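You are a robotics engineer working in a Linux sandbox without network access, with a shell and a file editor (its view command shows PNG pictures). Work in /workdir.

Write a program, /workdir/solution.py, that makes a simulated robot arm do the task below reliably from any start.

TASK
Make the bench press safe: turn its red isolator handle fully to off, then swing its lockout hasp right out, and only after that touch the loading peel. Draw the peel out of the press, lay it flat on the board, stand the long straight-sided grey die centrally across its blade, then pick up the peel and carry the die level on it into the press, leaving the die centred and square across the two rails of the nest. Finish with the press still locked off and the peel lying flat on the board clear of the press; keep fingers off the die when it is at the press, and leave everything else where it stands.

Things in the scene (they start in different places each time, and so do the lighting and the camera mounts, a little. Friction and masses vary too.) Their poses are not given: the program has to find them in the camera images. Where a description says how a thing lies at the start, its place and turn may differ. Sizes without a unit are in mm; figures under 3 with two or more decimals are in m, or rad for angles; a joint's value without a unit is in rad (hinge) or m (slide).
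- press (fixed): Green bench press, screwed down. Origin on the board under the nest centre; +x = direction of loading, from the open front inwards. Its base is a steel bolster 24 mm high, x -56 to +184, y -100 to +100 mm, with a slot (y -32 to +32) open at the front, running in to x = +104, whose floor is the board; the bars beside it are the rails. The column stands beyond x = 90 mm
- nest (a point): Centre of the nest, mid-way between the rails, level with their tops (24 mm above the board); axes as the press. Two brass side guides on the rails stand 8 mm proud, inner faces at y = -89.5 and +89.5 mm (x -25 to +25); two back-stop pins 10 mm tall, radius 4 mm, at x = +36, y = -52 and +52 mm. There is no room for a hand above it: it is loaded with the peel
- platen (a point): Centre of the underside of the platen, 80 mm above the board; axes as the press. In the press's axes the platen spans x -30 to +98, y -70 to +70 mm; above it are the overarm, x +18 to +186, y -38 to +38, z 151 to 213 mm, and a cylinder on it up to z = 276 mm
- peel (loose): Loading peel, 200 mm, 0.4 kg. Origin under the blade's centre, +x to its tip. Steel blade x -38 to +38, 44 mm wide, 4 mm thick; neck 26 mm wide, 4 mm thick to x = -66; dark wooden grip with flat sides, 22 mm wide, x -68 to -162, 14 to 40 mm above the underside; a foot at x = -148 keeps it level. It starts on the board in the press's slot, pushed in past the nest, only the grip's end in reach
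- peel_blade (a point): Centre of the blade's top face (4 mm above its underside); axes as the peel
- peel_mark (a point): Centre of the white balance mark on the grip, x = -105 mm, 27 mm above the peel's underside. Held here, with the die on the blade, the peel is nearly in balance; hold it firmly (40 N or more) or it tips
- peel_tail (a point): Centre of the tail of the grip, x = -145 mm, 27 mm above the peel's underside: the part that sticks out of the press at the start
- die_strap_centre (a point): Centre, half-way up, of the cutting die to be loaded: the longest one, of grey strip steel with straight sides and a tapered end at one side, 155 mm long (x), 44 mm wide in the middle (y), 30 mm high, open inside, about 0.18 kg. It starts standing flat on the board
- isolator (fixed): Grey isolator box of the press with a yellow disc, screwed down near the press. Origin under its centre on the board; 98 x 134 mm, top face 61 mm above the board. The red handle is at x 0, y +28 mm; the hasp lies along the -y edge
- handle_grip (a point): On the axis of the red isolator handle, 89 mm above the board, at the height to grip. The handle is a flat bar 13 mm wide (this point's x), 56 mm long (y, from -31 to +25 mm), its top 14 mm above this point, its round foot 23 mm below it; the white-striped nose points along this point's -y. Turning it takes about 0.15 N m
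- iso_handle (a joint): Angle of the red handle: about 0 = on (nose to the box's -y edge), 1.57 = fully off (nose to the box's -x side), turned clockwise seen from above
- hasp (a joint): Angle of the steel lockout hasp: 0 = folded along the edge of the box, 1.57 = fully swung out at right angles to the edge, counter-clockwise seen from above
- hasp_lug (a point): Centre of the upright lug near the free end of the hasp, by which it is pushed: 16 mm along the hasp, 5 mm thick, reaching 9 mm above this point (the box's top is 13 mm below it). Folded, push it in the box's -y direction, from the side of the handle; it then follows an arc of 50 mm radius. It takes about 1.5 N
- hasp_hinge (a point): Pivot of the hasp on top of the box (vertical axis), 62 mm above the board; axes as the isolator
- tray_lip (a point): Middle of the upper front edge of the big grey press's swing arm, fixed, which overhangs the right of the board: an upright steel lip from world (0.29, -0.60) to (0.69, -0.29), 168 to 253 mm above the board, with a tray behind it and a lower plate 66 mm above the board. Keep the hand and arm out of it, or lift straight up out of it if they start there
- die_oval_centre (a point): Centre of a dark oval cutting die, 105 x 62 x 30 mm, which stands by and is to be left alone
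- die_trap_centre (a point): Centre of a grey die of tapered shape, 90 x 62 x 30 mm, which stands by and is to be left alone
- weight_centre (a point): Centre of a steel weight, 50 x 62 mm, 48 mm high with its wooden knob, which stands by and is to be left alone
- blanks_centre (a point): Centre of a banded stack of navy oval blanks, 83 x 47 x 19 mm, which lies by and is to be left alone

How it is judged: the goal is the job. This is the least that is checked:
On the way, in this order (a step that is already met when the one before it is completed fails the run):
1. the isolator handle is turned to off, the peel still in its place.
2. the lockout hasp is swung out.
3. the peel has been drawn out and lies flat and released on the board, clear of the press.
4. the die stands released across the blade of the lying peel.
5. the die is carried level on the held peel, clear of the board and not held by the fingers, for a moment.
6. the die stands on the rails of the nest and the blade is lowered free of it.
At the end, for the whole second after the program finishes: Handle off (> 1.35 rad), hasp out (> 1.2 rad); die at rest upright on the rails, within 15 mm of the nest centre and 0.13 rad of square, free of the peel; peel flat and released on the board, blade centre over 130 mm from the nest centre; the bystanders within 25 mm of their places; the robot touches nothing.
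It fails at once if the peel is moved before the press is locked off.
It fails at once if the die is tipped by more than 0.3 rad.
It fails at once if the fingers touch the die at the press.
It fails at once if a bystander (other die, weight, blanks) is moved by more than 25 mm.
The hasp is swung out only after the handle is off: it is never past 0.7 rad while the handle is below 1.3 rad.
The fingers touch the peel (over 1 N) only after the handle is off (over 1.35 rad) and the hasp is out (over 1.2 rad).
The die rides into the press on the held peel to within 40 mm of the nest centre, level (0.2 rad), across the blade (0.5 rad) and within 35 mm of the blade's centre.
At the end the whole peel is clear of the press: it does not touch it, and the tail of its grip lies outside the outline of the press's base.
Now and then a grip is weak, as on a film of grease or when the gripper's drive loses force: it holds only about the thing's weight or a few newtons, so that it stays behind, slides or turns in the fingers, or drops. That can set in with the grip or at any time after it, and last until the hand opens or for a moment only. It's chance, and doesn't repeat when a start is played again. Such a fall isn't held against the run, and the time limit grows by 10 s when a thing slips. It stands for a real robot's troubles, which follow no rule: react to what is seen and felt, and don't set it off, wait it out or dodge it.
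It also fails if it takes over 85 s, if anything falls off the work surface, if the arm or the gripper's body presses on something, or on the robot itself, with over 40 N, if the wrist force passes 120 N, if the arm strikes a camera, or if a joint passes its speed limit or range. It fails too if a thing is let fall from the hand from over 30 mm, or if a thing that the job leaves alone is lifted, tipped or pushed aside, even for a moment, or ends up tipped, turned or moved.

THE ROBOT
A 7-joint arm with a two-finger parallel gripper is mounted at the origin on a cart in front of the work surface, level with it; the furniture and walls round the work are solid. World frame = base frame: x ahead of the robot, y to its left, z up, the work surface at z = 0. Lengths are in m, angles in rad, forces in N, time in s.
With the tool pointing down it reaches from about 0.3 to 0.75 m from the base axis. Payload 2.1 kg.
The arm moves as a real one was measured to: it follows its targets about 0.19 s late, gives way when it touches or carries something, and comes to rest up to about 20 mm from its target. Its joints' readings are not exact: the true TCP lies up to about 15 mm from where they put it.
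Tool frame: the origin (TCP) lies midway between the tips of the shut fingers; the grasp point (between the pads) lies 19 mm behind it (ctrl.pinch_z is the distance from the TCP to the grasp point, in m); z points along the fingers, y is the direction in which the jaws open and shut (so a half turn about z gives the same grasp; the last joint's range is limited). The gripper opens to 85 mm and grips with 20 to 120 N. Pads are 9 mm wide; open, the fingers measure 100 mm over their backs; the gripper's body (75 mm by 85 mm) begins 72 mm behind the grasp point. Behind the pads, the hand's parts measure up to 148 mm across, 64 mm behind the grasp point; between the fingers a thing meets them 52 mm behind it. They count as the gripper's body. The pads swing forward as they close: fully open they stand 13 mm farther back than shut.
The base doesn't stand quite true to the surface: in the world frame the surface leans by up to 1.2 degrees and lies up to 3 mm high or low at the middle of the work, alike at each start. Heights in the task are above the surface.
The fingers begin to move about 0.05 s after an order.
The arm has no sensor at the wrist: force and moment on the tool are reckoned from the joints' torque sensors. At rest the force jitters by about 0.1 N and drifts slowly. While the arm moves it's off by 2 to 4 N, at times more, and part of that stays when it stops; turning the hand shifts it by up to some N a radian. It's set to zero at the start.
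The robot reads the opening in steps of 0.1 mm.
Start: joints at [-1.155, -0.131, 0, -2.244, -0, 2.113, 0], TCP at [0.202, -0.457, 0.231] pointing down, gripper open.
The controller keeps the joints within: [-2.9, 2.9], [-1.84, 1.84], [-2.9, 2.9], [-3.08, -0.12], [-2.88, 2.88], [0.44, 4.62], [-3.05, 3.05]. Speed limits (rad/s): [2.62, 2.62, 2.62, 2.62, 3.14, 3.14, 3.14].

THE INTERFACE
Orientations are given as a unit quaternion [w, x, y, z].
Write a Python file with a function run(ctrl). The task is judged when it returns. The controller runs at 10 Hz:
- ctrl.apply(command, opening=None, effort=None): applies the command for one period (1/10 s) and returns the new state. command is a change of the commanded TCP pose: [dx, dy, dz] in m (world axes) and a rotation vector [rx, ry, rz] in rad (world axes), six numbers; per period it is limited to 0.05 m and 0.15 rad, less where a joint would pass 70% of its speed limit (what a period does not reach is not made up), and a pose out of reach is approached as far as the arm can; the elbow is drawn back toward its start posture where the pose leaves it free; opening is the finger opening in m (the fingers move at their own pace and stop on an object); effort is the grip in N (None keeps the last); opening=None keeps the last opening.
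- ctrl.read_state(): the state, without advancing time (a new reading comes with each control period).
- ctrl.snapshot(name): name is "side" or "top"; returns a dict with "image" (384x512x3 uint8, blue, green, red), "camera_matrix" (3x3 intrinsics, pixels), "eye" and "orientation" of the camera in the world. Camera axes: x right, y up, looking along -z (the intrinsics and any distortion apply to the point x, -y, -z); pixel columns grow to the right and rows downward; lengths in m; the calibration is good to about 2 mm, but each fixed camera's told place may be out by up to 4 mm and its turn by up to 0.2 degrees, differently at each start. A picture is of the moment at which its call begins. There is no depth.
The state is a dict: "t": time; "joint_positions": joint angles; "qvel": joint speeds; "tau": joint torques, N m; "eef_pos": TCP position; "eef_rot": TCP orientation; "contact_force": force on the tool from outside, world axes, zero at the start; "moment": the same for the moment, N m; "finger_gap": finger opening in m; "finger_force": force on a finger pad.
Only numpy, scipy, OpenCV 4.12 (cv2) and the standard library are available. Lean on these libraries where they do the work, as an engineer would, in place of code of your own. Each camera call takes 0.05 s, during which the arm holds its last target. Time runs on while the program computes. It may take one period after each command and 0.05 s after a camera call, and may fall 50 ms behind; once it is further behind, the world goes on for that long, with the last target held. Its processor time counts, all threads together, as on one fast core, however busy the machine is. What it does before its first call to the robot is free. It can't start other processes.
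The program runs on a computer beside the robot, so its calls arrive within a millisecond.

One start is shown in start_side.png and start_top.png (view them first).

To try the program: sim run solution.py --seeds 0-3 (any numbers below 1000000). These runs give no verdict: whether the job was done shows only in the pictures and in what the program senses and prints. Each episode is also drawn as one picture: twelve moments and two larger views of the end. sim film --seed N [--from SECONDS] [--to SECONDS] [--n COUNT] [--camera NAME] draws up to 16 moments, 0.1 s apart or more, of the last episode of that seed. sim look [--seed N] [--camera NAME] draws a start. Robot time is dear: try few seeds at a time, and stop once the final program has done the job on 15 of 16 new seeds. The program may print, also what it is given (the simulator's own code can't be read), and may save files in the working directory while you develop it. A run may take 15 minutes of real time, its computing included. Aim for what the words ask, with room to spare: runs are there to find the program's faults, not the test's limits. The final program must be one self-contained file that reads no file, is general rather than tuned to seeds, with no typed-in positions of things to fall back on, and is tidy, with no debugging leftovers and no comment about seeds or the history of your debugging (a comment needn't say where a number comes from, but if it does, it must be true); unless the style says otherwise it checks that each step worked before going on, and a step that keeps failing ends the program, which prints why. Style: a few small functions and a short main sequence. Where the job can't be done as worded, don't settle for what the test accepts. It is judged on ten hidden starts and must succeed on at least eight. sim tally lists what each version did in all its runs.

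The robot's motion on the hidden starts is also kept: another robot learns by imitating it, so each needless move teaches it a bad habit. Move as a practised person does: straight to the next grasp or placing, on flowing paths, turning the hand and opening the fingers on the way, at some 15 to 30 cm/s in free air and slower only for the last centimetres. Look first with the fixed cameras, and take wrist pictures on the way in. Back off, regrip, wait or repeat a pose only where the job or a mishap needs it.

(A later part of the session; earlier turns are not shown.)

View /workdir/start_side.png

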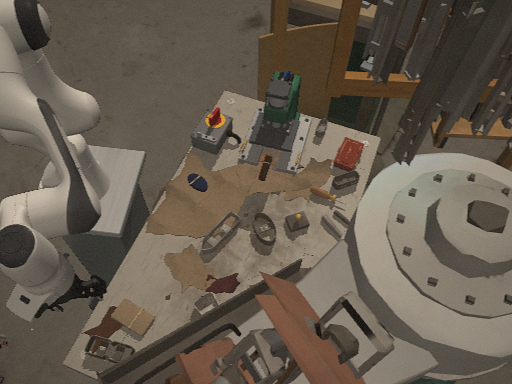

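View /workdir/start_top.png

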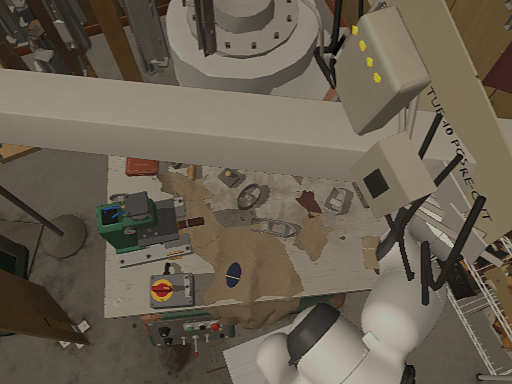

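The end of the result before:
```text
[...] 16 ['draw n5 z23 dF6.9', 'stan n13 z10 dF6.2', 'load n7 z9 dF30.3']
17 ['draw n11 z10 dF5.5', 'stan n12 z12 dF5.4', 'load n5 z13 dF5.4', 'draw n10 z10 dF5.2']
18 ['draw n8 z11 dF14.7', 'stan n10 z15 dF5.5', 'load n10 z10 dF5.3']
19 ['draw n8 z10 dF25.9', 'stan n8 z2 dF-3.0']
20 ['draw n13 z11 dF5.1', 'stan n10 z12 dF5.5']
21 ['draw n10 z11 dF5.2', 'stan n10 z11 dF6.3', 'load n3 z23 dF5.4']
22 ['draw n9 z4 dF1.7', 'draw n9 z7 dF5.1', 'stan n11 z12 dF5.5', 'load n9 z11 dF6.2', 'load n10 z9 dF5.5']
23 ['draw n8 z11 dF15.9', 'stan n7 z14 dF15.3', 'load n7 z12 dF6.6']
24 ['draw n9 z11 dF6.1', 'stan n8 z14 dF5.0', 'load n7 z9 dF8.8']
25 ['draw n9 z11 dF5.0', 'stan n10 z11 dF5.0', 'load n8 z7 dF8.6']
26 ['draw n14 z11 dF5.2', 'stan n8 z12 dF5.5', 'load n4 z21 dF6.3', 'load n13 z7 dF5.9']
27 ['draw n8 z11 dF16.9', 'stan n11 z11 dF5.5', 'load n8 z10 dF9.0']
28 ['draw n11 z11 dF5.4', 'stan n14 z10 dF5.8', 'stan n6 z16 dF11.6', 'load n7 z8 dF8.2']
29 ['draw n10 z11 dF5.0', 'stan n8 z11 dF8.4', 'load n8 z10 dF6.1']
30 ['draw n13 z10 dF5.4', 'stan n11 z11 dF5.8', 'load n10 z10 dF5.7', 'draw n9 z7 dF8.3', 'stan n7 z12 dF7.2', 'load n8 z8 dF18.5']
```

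```bash
cd /workdir && cat -n solution.py; awk 'length>118{print FILENAME": "FNR": "length}' solution.py
```

```text
     1	"""Lock off the bench press, then load the long die into its nest with the peel.
     2	
     3	A pose is (x, y, z, yaw) in the board frame: the world frame, levelled with the board.
     4	Things and the hand are both located in the side camera, so that its errors cancel; the
     5	hand's height is found by touch. The hand's jaws open at right angles to its yaw.
     6	"""
     7	from collections import Counter, deque, namedtuple
     8	from types import SimpleNamespace
     9	
    10	import cv2
    11	import numpy as np
    12	from scipy.spatial import cKDTree
    13	from scipy.spatial.transform import Rotation
    14	
    15	MM = 1e-3
    16	QUARTER = np.pi / 2
    17	PERIOD = 0.1
    18	FAST, CARRY, STEADY, NEAR, CREEP = 0.28, 0.18, 0.12, 0.10, 0.03     # m/s
    19	TURN = 1.3                                                          # rad/s
    20	TRIES = 4
    21	
    22	# The lean of the board in the world frame, measured by stereo on its markings.
    23	LEAN, BOARD_RISE = Rotation.from_rotvec([0.008, 0.016, 0]), np.array([0, 0, 0.007])
    24	WORK_AREA = (0.25, 0.80), (-0.42, 0.42)
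    25	LIP_POINT, LIP_NORMAL = np.array([0.69, -0.29]), np.array([-0.612, 0.790])
    26	
    27	
    28	class Failure(Exception):
    29	    """The job cannot go on."""
    30	
    31	
    32	# ---------------------------------------------------------------- geometry
    33	
    34	def mm(x=0, y=0, z=0, yaw=0):
    35	    """A pose whose lengths are given in millimetres."""
    36	    return np.array([x * MM, y * MM, z * MM, yaw])
    37	
    38	
    39	def place(points, poses):
    40	    """Points (n, 3) of a thing, as they lie when it is at a pose or at each of many."""
    41	    x, y, z, yaw = np.moveaxis(np.asarray(poses)[..., None], -2, 0)
    42	    cos, sin = np.cos(yaw), np.sin(yaw)
    43	    px, py, pz = np.transpose(points)
    44	    return np.stack([x + cos * px - sin * py, y + sin * px + cos * py, z + pz], -1)
    45	
    46	
    47	def compose(frame, poses):
    48	    """A pose (or each of many) given in `frame`, as it lies in the frame's own surroundings."""
    49	    flat = np.reshape(poses, (-1, 4))
    50	    return np.c_[place(flat[:, :3], frame), frame[3] + flat[:, 3]].reshape(np.shape(poses))
    51	
    52	
    53	def inverse(pose):
    54	    return compose(mm(yaw=-pose[3]), -pose * [1, 1, 1, 0])
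    55	
    56	
    57	def relative(frame, pose):
    58	    return compose(inverse(frame), pose)
    59	
    60	
    61	def at_height(pose, z):
    62	    return np.array([pose[0], pose[1], z, pose[3]])
    63	
    64	
    65	def wrap(angle, period=2 * np.pi):
    66	    return (angle + period / 2) % period - period / 2
    67	
    68	
    69	def grid(*axes):
    70	    return np.stack(np.meshgrid(*axes, indexing="ij"), -1).reshape(-1, len(axes))
    71	
    72	
    73	def ellipse(rx, ry, centre=(0, 0), sides=16):
    74	    angles = np.linspace(0, 2 * np.pi, sides + 1)
    75	    return np.c_[rx * np.cos(angles), ry * np.sin(angles)] + centre
    76	
    77	
    78	def rectangle(x0, x1, half_width):
    79	    return [(x0, -half_width), (x1, -half_width), (x1, half_width), (x0, half_width),
    80	            (x0, -half_width)]
    81	
    82	
    83	def prism(outline, bottom, top):
    84	    return np.array([(x, y, z) for x, y in outline for z in (bottom, top)]) * MM
    85	
    86	
    87	def trace(line, z=0, step=6):
    88	    """Evenly spaced points along a polyline given in mm, and its right-hand normals."""
    89	    points, normals = [], []
    90	    for a, b in zip(np.array(line, float), np.array(line[1:], float)):
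    91	        length = np.linalg.norm(b - a)
    92	        count = max(1, round(length / step))
    93	        points += [(*(a + (b - a) * (i + 0.5) / count), z) for i in range(count)]
    94	        normals += [((b - a)[1] / length, (a - b)[0] / length, 0)] * count
    95	    return np.array(points) * MM, np.array(normals)
    96	
    97	
    98	def outline_of(line, pose):
    99	    return place(trace(line)[0], pose)
   100	
   101	
   102	# ---------------------------------------------------------------- what things look like
   103	
   104	# A colour channel should be higher at each `inside` point than at its `flanks`, by about `scale`,
   105	# on a feature no wider than `breadth`.
   106	Probes = namedtuple("Probes", "channel scale inside flanks breadth", defaults=[0.08])
   107	
   108	
   109	def stripe(channel, scale, line, z, reach):
   110	    points, normals = trace(line, z)
   111	    flanks = [points + side * reach * MM * normals for side in (-1, 1)]
   112	    return Probes(channel, scale, points, flanks, 2 * reach * MM)
   113	
   114	
   115	def patches(channel, scale, outlines, z, reach=2.5):
   116	    points, normals = map(np.vstack, zip(*[trace(outline, z) for outline in outlines]))
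   117	    return Probes(channel, scale, points - reach * MM * normals, [points + reach * MM * normals])
   118	
   119	
   120	def knob(channel, scale, z, reach, weight):
   121	    around = prism(ellipse(reach, reach, sides=8)[1:], z, z)[::2]
   122	    return Probes(channel, scale, np.tile([0, 0, z * MM], (weight, 1)), [np.tile(p, (weight, 1)) for p in around])
   123	
   124	
   125	def spots(channel, scale, centres, radius, z):
   126	    return patches(channel, scale, [ellipse(radius, radius, centre, 8) for centre in centres], z)
   127	
   128	
   129	DIE_OUTLINE = [(-71, -21), (44, -21), (60, -14), (76, 0), (60, 14), (44, 21), (-71, 21),
   130	               (-76.5, 15), (-76.5, -15), (-71, -21)]
   131	DIE_WALLS = [prism(np.vstack([ellipse(1.2, 1.2, a, 4), ellipse(1.2, 1.2, b, 4)]), 0, 24)
   132	             for a, b in zip(DIE_OUTLINE, DIE_OUTLINE[1:])]
   133	PEEL_GRIP = prism(rectangle(-161.5, -77.5, 10.7), 18, 40)     # the part that looks dark
   134	PLATEN = prism(rectangle(-30, 98, 70), 80, 92)
   135	RAIL_TOP, FOOT_TOP = 0.024, 0.0655      # the fingertips find their height on the handle's round foot
   136	BOLSTER_FRONT = [(0, 100), (-56, 100), (-56, 32), (104, 32), (104, -32), (-56, -32), (-56, -100),
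   137	                 (0, -100)]
   138	
   139	PRESS = [spots("dark", 1.0, grid([-45, 85, 170], [-85, 85]), 5.5, 25),
   140	         stripe("yellow", 0.7, [(-25, 92), (25, 92)], 31, 6),
   141	         stripe("yellow", 0.7, [(-25, -92), (25, -92)], 31, 6)]
   142	# The isolator's origin is taken on the axis of its handle.
   143	ISOLATOR = [patches("yellow", 1.5, [ellipse(34, 34)], 62),
   144	            spots("dark", 0.4, [(-40, 30), (40, 30), (-40, -86)], 4, 61),
   145	            spots("dark", 0.6, [(33, -76), (5.5, -78)], 4, 65)]
   146	HANDLE = [prism(rectangle(-6.5, 6.5, 28), 66, 103) - [0, 3 * MM, 0], prism(ellipse(20, 20), 62, 66)]
   147	HASP = [spots("dark", 0.6, [(-27.5, 0)], 4, 65), stripe("light", 0.3, [(-20, 0), (-8, 0)], 65, 12),
   148	        stripe("light", 0.3, [(-44, 0), (-34, 0)], 65, 12)]
   149	PEEL = [patches("dark", 0.5, [rectangle(-162, -108, 11)], 36),
   150	        stripe("red", 0.3, [(-158, 0), (-110, 0)], 36, 18),
   151	        stripe("red", 0.3, [(-100, 0), (-80, 0)], 36, 18),
   152	        stripe("light", 0.5, [(-105, -9), (-105, 9), (-105, -9)], 40, 6)]
   153	DIE = [stripe("steel", 0.3, DIE_OUTLINE, 15, 9),
   154	       stripe("blue", 0.15, [(-29, -15), (-29, 15)], 20, 19),
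   155	       stripe("blue", 0.15, [(29, -15), (29, 15)], 20, 19)]
   156	BYSTANDERS = [([stripe("steel", 0.5, ellipse(51, 30), 15, 9)], ellipse(53, 31)),
   157	              ([patches("blue", 0.6, [ellipse(41, 23)], 15)], ellipse(42, 24)),
   158	              ([patches("dark", 0.4, [rectangle(-25, 25, 31)], 12, 6), knob("yellow", 0.4, 42, 16, 40)],
   159	               ellipse(38, 38))]
   160	
   161	HINGE = mm(33, -76)
   162	ISOLATOR_OUTLINE = [(-49, 39), (-49, -95), (33, -140), (49, -95), (49, 39)]     # with its hasp out
   163	
   164	
   165	def hand_solids(gap):
   166	    """Convex pieces of the black hand, and of the wrist that hides some of it (tool frame)."""
   167	    def link(a, b, radius, half_width):
   168	        return prism(np.vstack([ellipse(radius, radius, end, 8) for end in (a, b)]),
   169	                     -half_width, half_width)[:, [2, 0, 1]]
   170	
   171	    inner, outer = np.array([13.2, -120.1]), np.array([30.6, -126.1])
   172	    spread = gap / MM / 2 - 5.7
   173	    knuckle = inner + [spread, np.sqrt(57.5 ** 2 - spread ** 2)]
   174	    heel = knuckle + [18, -6.5]
   175	    span = np.linalg.norm(heel - outer)
   176	    swing = np.arctan2(*(heel - outer)[::-1]) - np.arccos((31.7 ** 2 + span ** 2 - 47.6 ** 2) / (63.4 * span))
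   177	    elbow = outer + 31.7 * np.array([np.cos(swing), np.sin(swing)])
   178	    finger = [link(inner, knuckle, 5, 15.5), link(outer, elbow, 6.3, 4), link(elbow, heel, 6.3, 11.7),
   179	              link(heel, knuckle, 4.6, 8.3), link(knuckle, knuckle + [0, 37], 3.4, 6)]
   180	    body = [prism(ellipse(36.6, 36.6), -189, -151),
   181	            np.vstack([prism(rectangle(-20, 20, 14.6), -151, -106), prism(rectangle(-11.5, 11.5, 39), -151, -123)])]
   182	    wrist = [prism(ellipse(43, 43, sides=24), -242, -201.4),
   183	             place(prism(rectangle(0, 85, 25), -232, -207), mm(yaw=QUARTER / 2))]
   184	    return body + finger + [piece * [1, -1, 1] for piece in finger], wrist
   185	
   186	
   187	# ---------------------------------------------------------------- vision
   188	
   189	class View:
   190	    """One camera picture, as colour channels that depend little on the lighting."""
   191	
   192	    def __init__(self, shot):
   193	        self.eye = LEAN.inv().apply(shot["eye"]) - BOARD_RISE
   194	        axes = (LEAN.inv() * Rotation.from_quat(np.roll(shot["orientation"], -1))).as_matrix()
   195	        self.matrix = shot["camera_matrix"] @ (axes * [1, -1, -1]).T
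   196	        blue, green, red = cv2.split(np.log(shot["image"].astype(np.float32) + 10))
   197	        light = (blue + green + red) / 3
   198	        self.channels = {"light": light, "dark": -light, "red": red - green, "blue": blue - red,
   199	                         "yellow": np.minimum(red, green) - blue,
   200	                         "steel": cv2.merge([-light, 2.5 * (blue - red)]),      # darker or greyer
   201	                         "either": cv2.merge([-light, light])}                  # darker or lighter
   202	
   203	    def pixels(self, points):
   204	        rays = (points - self.eye) @ self.matrix.T
   205	        return (rays[..., :2] / rays[..., 2:]).astype(np.float32)
   206	
   207	    def on_level(self, pixels, z):
   208	        rays = np.c_[pixels, np.ones(len(pixels))] @ np.linalg.inv(self.matrix).T
   209	        return self.eye + rays * (z - self.eye[2]) / rays[:, 2:]
   210	
   211	    def sample(self, channel, points):
   212	        return np.atleast_3d(cv2.remap(self.channels[channel], self.pixels(points), None, cv2.INTER_LINEAR,
   213	                                       borderMode=cv2.BORDER_REPLICATE))
   214	
   215	    def silhouette(self, channel, scale, solids, pose, level, covers=(), zoom=4):
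   216	        """Probes along the outline of convex solids, in the frame `pose` and `level` above it."""
   217	        corners = self.pixels(np.vstack(solids))
   218	        origin = np.floor(corners.min(0)) - 4
   219	        mask = np.zeros(((np.ptp(corners, axis=0) + 10) * zoom).astype(int)[::-1], np.uint8)
   220	        for group, value in (solids, 255), (covers, 0):
   221	            for solid in group:
   222	                hull = cv2.convexHull(np.int32((self.pixels(solid) - origin) * zoom * 16))
   223	                cv2.fillConvexPoly(mask, hull, value, shift=4)
   224	        rim = np.vstack(cv2.findContours(mask, cv2.RETR_LIST, cv2.CHAIN_APPROX_NONE)[0])[::zoom, 0]
   225	        blurred = cv2.GaussianBlur(np.float32(mask), (0, 0), zoom / 2)
   226	        inward = np.stack(np.gradient(blurred)[::-1], -1)[rim[:, 1], rim[:, 0]]
   227	        inward /= np.linalg.norm(inward, axis=1, keepdims=True) + 1e-6
   228	        inside, outside = (place(self.on_level(rim / zoom + origin + side * inward, pose[2] + level), inverse(pose))
   229	                           for side in (0.7, -0.9))
   230	        return Probes(channel, scale, inside, [outside])
   231	
   232	
   233	def match(seen, poses):
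   234	    """How well a thing fits at each pose, from 0 to 1. `seen` pairs views with their probes."""
   235	    scores = []
   236	    for view, (channel, scale, inside, flanks, _) in seen:
   237	        around = np.max([view.sample(channel, place(flank, poses)) for flank in flanks], axis=0)
   238	        contrast = view.sample(channel, place(inside, poses)) - around
   239	        scores.append(np.tanh(contrast.max(-1, initial=0) / scale))
   240	    return np.hstack(scores).mean(1)
   241	
   242	
   243	def pairs(views, model):
   244	    return [(view, probes) for view in views for probes in model]
   245	
   246	
   247	def refine(seen, pose, step=mm(2, 2, 0, 0.03), reach=2, levels=4):
   248	    """The best fit near `pose`, on ever finer grids. Returns its score and pose."""
   249	    pivot = np.vstack([probes.inside for _, probes in seen]).mean(0)
   250	    for _ in range(levels):
   251	        counts = np.where(step, reach, 0)
   252	        shifts = grid(*[np.arange(-n, n + 1) for n in counts]) * step
   253	        shifts[:, :3] += pivot - place([pivot], shifts * [0, 0, 0, 1])[:, 0]
   254	        poses = compose(pose, shifts)
   255	        scores = match(seen, poses)
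   256	        pose, step, reach = poses[scores.argmax()], step / 2, 1
   257	    return scores.max(), pose
   258	
   259	
   260	def scan(views, model, taken=(), cell=0.004):
   261	    """Search the board for a thing, away from the poses `taken`. Returns the best score and pose."""
   262	    half = int(max(np.linalg.norm(probes.inside[:, :2], axis=1).max() for probes in model) / cell) + 6
   263	    xs, ys = (np.arange(low - half * cell, high + half * cell, cell) for low, high in WORK_AREA)
   264	    maps = []
   265	    for probes in model:
   266	        points = grid(xs, ys, [probes.inside[0, 2]]).reshape(len(xs), len(ys), 3)
   267	        window = np.ones((round(probes.breadth / cell) | 1,) * 2)
   268	        plans = [cv2.morphologyEx(view.sample(probes.channel, points), cv2.MORPH_TOPHAT, window) for view in views]
   269	        maps.append(sum(np.tanh(np.atleast_3d(plan).max(-1) / probes.scale) for plan in plans))
   270	    centres = grid(xs[half:-half], ys[half:-half]).reshape(len(xs) - 2 * half, -1, 2)
   271	    free = np.ones(centres.shape[:2], np.uint8)
   272	    for pose in taken:
   273	        free[np.linalg.norm(centres - pose[:2], axis=2) < 0.055] = 0
   274	    found = []
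   275	    for yaw in np.arange(0, 2 * np.pi, 0.1):
   276	        response = 0
   277	        for plan, (_, _, inside, flanks, _) in zip(maps, model):
   278	            kernel = np.zeros((2 * half + 1,) * 2, np.float32)
   279	            for points, weight in [(inside, 1)] + [(flank, -1 / len(flanks)) for flank in flanks]:
< truncated lines 280-561 >
...es, outline_of(BOLSTER_FRONT, press)]), discs, poses), 0.02)
   562	    detour = np.linalg.norm((local - DOOR) * [1, 1, 0, 0.15], axis=1)
   563	    best = np.argmax(10 * room - detour)
   564	    if room[best] < 0:
   565	        raise Failure("there is no room to lay the peel down")
   566	    return poses[best]
   567	
   568	
   569	def carry_height(obstacles, discs, path, low):
   570	    """Low where the way is clear, else high enough to pass over everything."""
   571	    poses = np.vstack([np.linspace(a, b, 25) for a, b in zip(path, path[1:])])
   572	    return low if clearance(obstacles, discs, poses).min() > 0.005 else HIGH
   573	
   574	
   575	def die_grasp(die, obstacles, now, then):
   576	    """The hand's pose on the die: central and with little turning from yaw `now` to yaw `then`,
   577	    unless the fingers need room or the bulge of the wrist would come near the big press's lip."""
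   578	    def cost(grasp):
   579	        hand = compose(die, grasp)
   580	        bulge = place(np.array([(88, -28, 0), (88, 28, 0)]) * MM, hand - mm(yaw=QUARTER / 2))
   581	        cramped = (max(0.012 - ((bulge[:, :2] - LIP_POINT) @ LIP_NORMAL).min(), 0)
   582	                   + max(0.003 - clearance(obstacles, FINGER_DISCS, hand), 0))
   583	        return abs(hand[3] - now) + abs(hand[3] - then) + 300 * abs(grasp[0]) + 2000 * cramped
   584	
   585	    grasps = grid([0, -0.024, 0.024], [0], [0.006], np.arange(-2, 3) * np.pi)
   586	    return min(grasps[abs(die[3] + grasps[:, 3] - np.arctan2(die[1], die[0])) < 2.9], key=cost)
   587	
   588	
   589	def askew(frame, die):
   590	    """How the die stands relative to being centred across the peel or the nest."""
   591	    x, y, _, yaw = relative(frame, die)
   592	    return np.array([x, y, 0, wrap(yaw - QUARTER, np.pi)])
   593	
   594	
   595	def first_of(*poses):
   596	    return next((pose for pose in poses if pose is not None), None)
   597	
   598	
   599	def near(offset, limits):
   600	    return np.all(np.abs(offset) <= limits)
   601	
   602	
   603	def on_rails(scene):
   604	    return scene.die[2] > RAIL_TOP / 2
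   605	
   606	
   607	def on_blade(scene):
   608	    return not on_rails(scene) and near(askew(scene.peel, scene.die), mm(55, 45, 0, QUARTER))
   609	
   610	
   611	def in_slot(scene, peel):
   612	    return relative(scene.press, peel)[0] > DOOR[0]
   613	
   614	
   615	def in_the_way(scene):
   616	    """Outlines of what stands on the board, with room for the fingers beside the die."""
   617	    if on_rails(scene) or on_blade(scene):
   618	        return scene.clutter
   619	    return np.vstack([scene.clutter, outline_of(DIE_OUTLINE, scene.die), outline_of(ellipse(8, 40), scene.die)])
   620	
   621	
   622	# ---------------------------------------------------------------- handling
   623	
   624	def pick_up(arm, thing, grasp, width, effort):
   625	    """Go over a thing, down, and grip it. Returns how it is held, or None after letting go again."""
   626	    goal = compose(thing, grasp)
   627	    arm.opening = width + 0.024
   628	    if np.linalg.norm((arm.goal - goal)[:2]) > 0.003:
   629	        arm.move(at_height(goal, OVER), FAST, within=0.015)
   630	        arm.look()
   631	    if arm.descend(goal) and arm.grip(width, effort):
   632	        return compose(grasp, relative(goal, arm.pose) * [1, 0, 1, 0])      # the jaws centre and square it
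   633	    arm.release()
   634	    arm.rise(OVER)
   635	    return None
   636	
   637	
   638	def carried(arm, held):
   639	    return compose(arm.pose, inverse(held))
   640	
   641	
   642	def carry(arm, held, path, speed=CARRY):
   643	    """Take a held thing along a path of (pose, height, within). False as soon as it slips or snags."""
   644	    def trouble():
   645	        over_things = carried(arm, held)[2] > HIGH - 0.01       # no place to stop and set it down
   646	        return not arm.holds() or arm.bumped() or (arm.slipped() and not over_things)
   647	
   648	    def follow():
   649	        arm.anchored = False
   650	        return all(arm.move(compose(at_height(pose, height), held), speed, within, trouble)
   651	                   for pose, height, within in path)
   652	
   653	    start, width = arm.pose, arm.width
   654	    if follow():
   655	        return True
   656	    if carried(arm, held)[2] > 0.004 or not near(arm.pose - start, mm(3, 3, 3, 0.03)):
   657	        return False
   658	    arm.goal, arm.anchored = start, True        # the grip failed before the thing had left its place
   659	    arm.release()
   660	    return arm.grip(width, arm.effort) and follow()
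   661	
   662	
   663	def put_down(arm, goal, held):
   664	    """Set a held thing down at `goal`, let go and rise. Returns where it was felt to land, or None."""
   665	    landed = not arm.empty() and arm.touch_down(compose(goal, held), 0.008) and arm.holds()
   666	    pose = carried(arm, held)
   667	    arm.release()
   668	    arm.rise(OVER)
   669	    return at_height(pose, goal[2]) if landed and abs(pose[2] - goal[2]) < 0.007 else None
   670	
   671	
   672	def below(arm, held):
   673	    """The place on the board under the held thing."""
   674	    return at_height(compose(arm.goal, inverse(held)), 0)
   675	
   676	
   677	def lay_peel_aside(arm, scene, held):
   678	    """Take the held peel out of the press and lay it on the board."""
   679	    peel, obstacles = below(arm, held), in_the_way(scene)
   680	    rest = resting_place(scene.press, obstacles, PEEL_DISCS if on_rails(scene) else LOADED_DISCS)
   681	    past, door = compose(scene.press, [PAST_NEST, DOOR]) if in_slot(scene, peel) else (peel, peel)
   682	    if relative(past, peel)[0] < 0:
   683	        past = peel
   684	    height = carry_height(obstacles, PEEL_DISCS, [past, door, rest], LOW)
   685	    way_out = [(peel, LOW, None), (past, LOW, None if height == LOW else 0.015), (door, height, None)]
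   686	    if carry(arm, held, [*way_out, (rest, height, 0.015)]):
   687	        scene.peel = put_down(arm, rest, held)
   688	    else:
   689	        put_down(arm, below(arm, held), held)
   690	        scene.peel = None
   691	
   692	
   693	def peel_in_hand(arm, held):
   694	    """True if the peel is seen not to have slid in the fingers."""
   695	    view, peel = arm.look(), carried(arm, held)
   696	    seen = spot_peel(view, peel)
   697	    return seen is not None and abs(relative(peel, seen)[0]) < 0.008
   698	
   699	
   700	def abandon_load(arm, scene, held, nest):
   701	    """Set the loaded peel down after a slip, but not so that the die tips on the front edge of the rails."""
   702	    goal = below(arm, held)
   703	    if relative(scene.press, goal)[0] > PAST_NEST[0] and not arm.empty():
   704	        over_rails = relative(scene.press, carried(arm, held))[0] > -0.056 - DIE_WIDTH / 2
   705	        goal = nest if over_rails else compose(scene.press, PAST_NEST)
   706	        arm.move(at_height(compose(goal, held), arm.goal[2]), NEAR, 0.008, lambda: arm.bumped() or arm.empty())
   707	    put_down(arm, below(arm, held), held)
   708	    scene.peel = scene.die = None
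   709	
   710	
   711	# ---------------------------------------------------------------- the steps
   712	# Each checks its outcome and records it in the scene. A pose of None means "lost from sight".
   713	
   714	def turn_handle(arm, scene):
   715	    off = at_height(scene.isolator, 0.070)
   716	    on = off + mm(yaw=QUARTER - scene.handle)
   717	
   718	    def at_the_stop():
   719	        return arm.pose[3] < off[3] + 0.1 and abs(arm.state["qvel"][6]) < 0.1
   720	
   721	    arm.opening = 0.032
   722	    if np.linalg.norm((arm.goal - on)[:2]) > 0.02:
   723	        arm.move(at_height(on, 0.14), FAST, within=0.08)
   724	        arm.look(reach=15)
   725	    arm.move(at_height(on, 0.14), FAST, within=0.015)
   726	    view, turned = arm.look(), False
   727	    if arm.touch_down(at_height(on, FOOT_TOP), 0.018):
   728	        arm.feel_height(FOOT_TOP, view)
   729	        arm.anchored = False
   730	        arm.move(on, NEAR, within=0.005)
   731	        if arm.grip(HANDLE_WIDTH, 70):
   732	            arm.move(off - mm(yaw=0.1), NEAR, within=0, until=lambda: at_the_stop() or not arm.holds())
   733	            turned = at_the_stop() and not arm.slipped()
   734	    arm.release()
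   735	    arm.rise(0.122, within=0.012)
   736	    scene.handle = QUARTER if turned else handle_angle([arm.look()], scene.isolator)
   737	
   738	
   739	def swing_hasp(arm, scene):
   740	    def pusher(angle, z=0.070):
   741	        return at_height(compose(compose(scene.isolator, HINGE) + mm(yaw=angle), mm(-50, 10)), z)
   742	
   743	    start, end = max(scene.hasp - 0.3, -0.25), QUARTER + 0.08
   744	    arm.opening = 0
   745	    arm.move(pusher(start, 0.115), CARRY, within=0.015)
   746	    arm.look()
   747	    if arm.descend(pusher(start), within=0.006):
   748	        for angle in np.linspace(start, end, int((end - start) / 0.11) + 1)[1:]:
   749	            arm.move(pusher(angle), NEAR)
   750	        arm.move(arm.goal, NEAR, within=0.005)
   751	    arm.rise(0.110)
   752	    arm.opening = GRIP_WIDTH + 0.024
   753	    arm.move(at_height(compose(scene.peel, TAIL), 0.105), FAST, within=0.02)    # from here the hasp is in view
   754	    scene.hasp = hasp_angle([arm.look()], scene.isolator)
   755	
   756	
   757	def draw_peel(arm, scene):
   758	    loaded = on_blade(scene)
   759	    held = pick_up(arm, scene.peel, MARK if loaded else TAIL, GRIP_WIDTH, 90)
   760	    if held is None:
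   761	        scene.peel = None
   762	        return
   763	    lay_peel_aside(arm, scene, held)
   764	    if loaded:
   765	        scene.die = None
   766	
   767	
   768	def stand_die(arm, scene):
   769	    if near(relative(scene.press, scene.die)[:2], [0.1, 0.15]):
   770	        raise Failure("the die lies too close to the press for the fingers")
   771	    obstacles = np.vstack([scene.clutter, outline_of(rectangle(-162, -66, 11), scene.peel)])
   772	    grasp = die_grasp(scene.die, obstacles, arm.goal[3], scene.peel[3] - QUARTER)
   773	    across = mm(z=4, yaw=-QUARTER - grasp[3])
   774	    held, expected = pick_up(arm, scene.die, grasp, DIE_WIDTH, 60), scene.die
   775	    if held is not None:
   776	        goal = compose(scene.peel, across)
   777	        height = carry_height(obstacles, DIE_DISCS, [scene.die, goal], 0.025)
   778	        if carry(arm, held, [(scene.die, height, 0.02), (goal, height, 0.015)]):
   779	            view, die = arm.look(), carried(arm, held)
   780	            scene.peel = first_of(spot_peel(view, scene.peel), scene.peel)
   781	            held = relative(first_of(spot_die(view, die), die), arm.pose)       # where it really sits in the fingers
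   782	            goal = compose(scene.peel, across)
   783	        else:
   784	            goal = below(arm, held)
   785	        expected = first_of(put_down(arm, goal, held), goal)
   786	    view = arm.look()
   787	    scene.die = spot_die(view, expected)
   788	    if scene.die is not None and on_blade(scene):
   789	        scene.peel = spot_peel(view, scene.peel)
   790	
   791	
   792	def load_die(arm, scene):
   793	    peel, leeway = scene.peel, mm(15, 4, 0, 0.06)
   794	    held = pick_up(arm, peel, MARK, GRIP_WIDTH, 85)
   795	    if held is None:
   796	        scene.peel = None
   797	        return
   798	    ready = True
   799	    if on_rails(scene):         # it was left off centre: slide the blade under it again
   800	        way_in = [peel] if in_slot(scene, peel) else [peel, compose(scene.press, DOOR)]
   801	        peel = compose(scene.press, np.clip(askew(scene.press, scene.die), -leeway - mm(45), leeway))
   802	        ready = carry(arm, held, [(pose, LOW, 0.006) for pose in [*way_in, peel]], STEADY)
   803	    aim = np.clip(inverse(askew(peel, scene.die)), -leeway, leeway)
   804	    porch, nest = compose(scene.press, [PORCH + aim * [0, 1, 0, 1], aim])
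   805	    lift = [(pose, LOADING, 0.018) for pose in ([peel] if in_slot(scene, peel) else [peel, porch])]
   806	    if (ready and carry(arm, held, lift) and peel_in_hand(arm, held)
   807	            and carry(arm, held, [(nest, LOADING, 0.003)], STEADY) and peel_in_hand(arm, held)
   808	            and carry(arm, held, [(nest, LOW / 2, 0.007)], NEAR / 2)):
   809	        scene.die = at_height(compose(nest, relative(peel, scene.die)), RAIL_TOP)
   810	        lay_peel_aside(arm, scene, held)
   811	        arm.move(at_height(compose(scene.press, ASIDE), 0.12), FAST, within=0.03)
   812	        view = arm.look()
   813	        scene.die = spot_seated_die(view, scene)
   814	        scene.peel = None if scene.peel is None else spot_peel(view, scene.peel)
   815	    else:
   816	        abandon_load(arm, scene, held, nest)
   817	
   818	
   819	def look_again(arm, scene):
   820	    """After a mishap, take the arm and its shadow off the board, and find the peel and the die afresh."""
   821	    arm.rise(0.12, within=0.04)
   822	    arm.move(np.append(arm.home[:3], 0), FAST, within=0.05)
   823	    views = side, top = arm.look(), View(arm.ctrl.snapshot("top"))
   824	    top.eye = scene.top_eye
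   825	    scene.peel, scene.die = find_peel(views), spot_seated_die(side, scene)
   826	    if scene.die is None:
   827	        scene.die = find_die(side, top, scene.fixtures)
   828	        if on_blade(scene):
   829	            scene.die = fit_die(side, scene.die + mm(z=4))[1]
   830	
   831	
   832	def next_step(scene):
   833	    """What the job needs next, or None once it is done."""
   834	    if scene.handle < 1.45:
   835	        return turn_handle
   836	    if scene.hasp < 1.35:
   837	        return swing_hasp
   838	    if scene.peel is None or scene.die is None:
   839	        return look_again
   840	    clear = relative(scene.press, scene.peel)[0] < -0.142
   841	    if on_rails(scene):
   842	        if not near(askew(scene.press, scene.die), mm(10, 12, 0, 0.09)):
   843	            return load_die
   844	        return None if clear else draw_peel
   845	    if near(askew(scene.peel, scene.die), mm(12, 9, 0, 0.1)):
   846	        return load_die
   847	    roomy = clearance(in_the_way(scene), LOADED_DISCS, scene.peel) > -0.005
   848	    return stand_die if clear and roomy else draw_peel
   849	
   850	
   851	def run(ctrl):
   852	    try:
   853	        scene = survey(ctrl)
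   854	        arm, tries = Arm(ctrl), Counter()
   855	        while step := next_step(scene):
   856	            tries[step] += 1
   857	            if tries[step] > TRIES:
   858	                raise Failure(f"{step.__name__} has not worked in {TRIES} tries")
   859	            print(f"{arm.state['t']:5.1f} s  {step.__name__}")
   860	            step(arm, scene)
   861	        print("done: the press is locked off, the die is in the nest and the peel lies clear")
   862	    except Failure as reason:
   863	        print("stopped:", reason)
```

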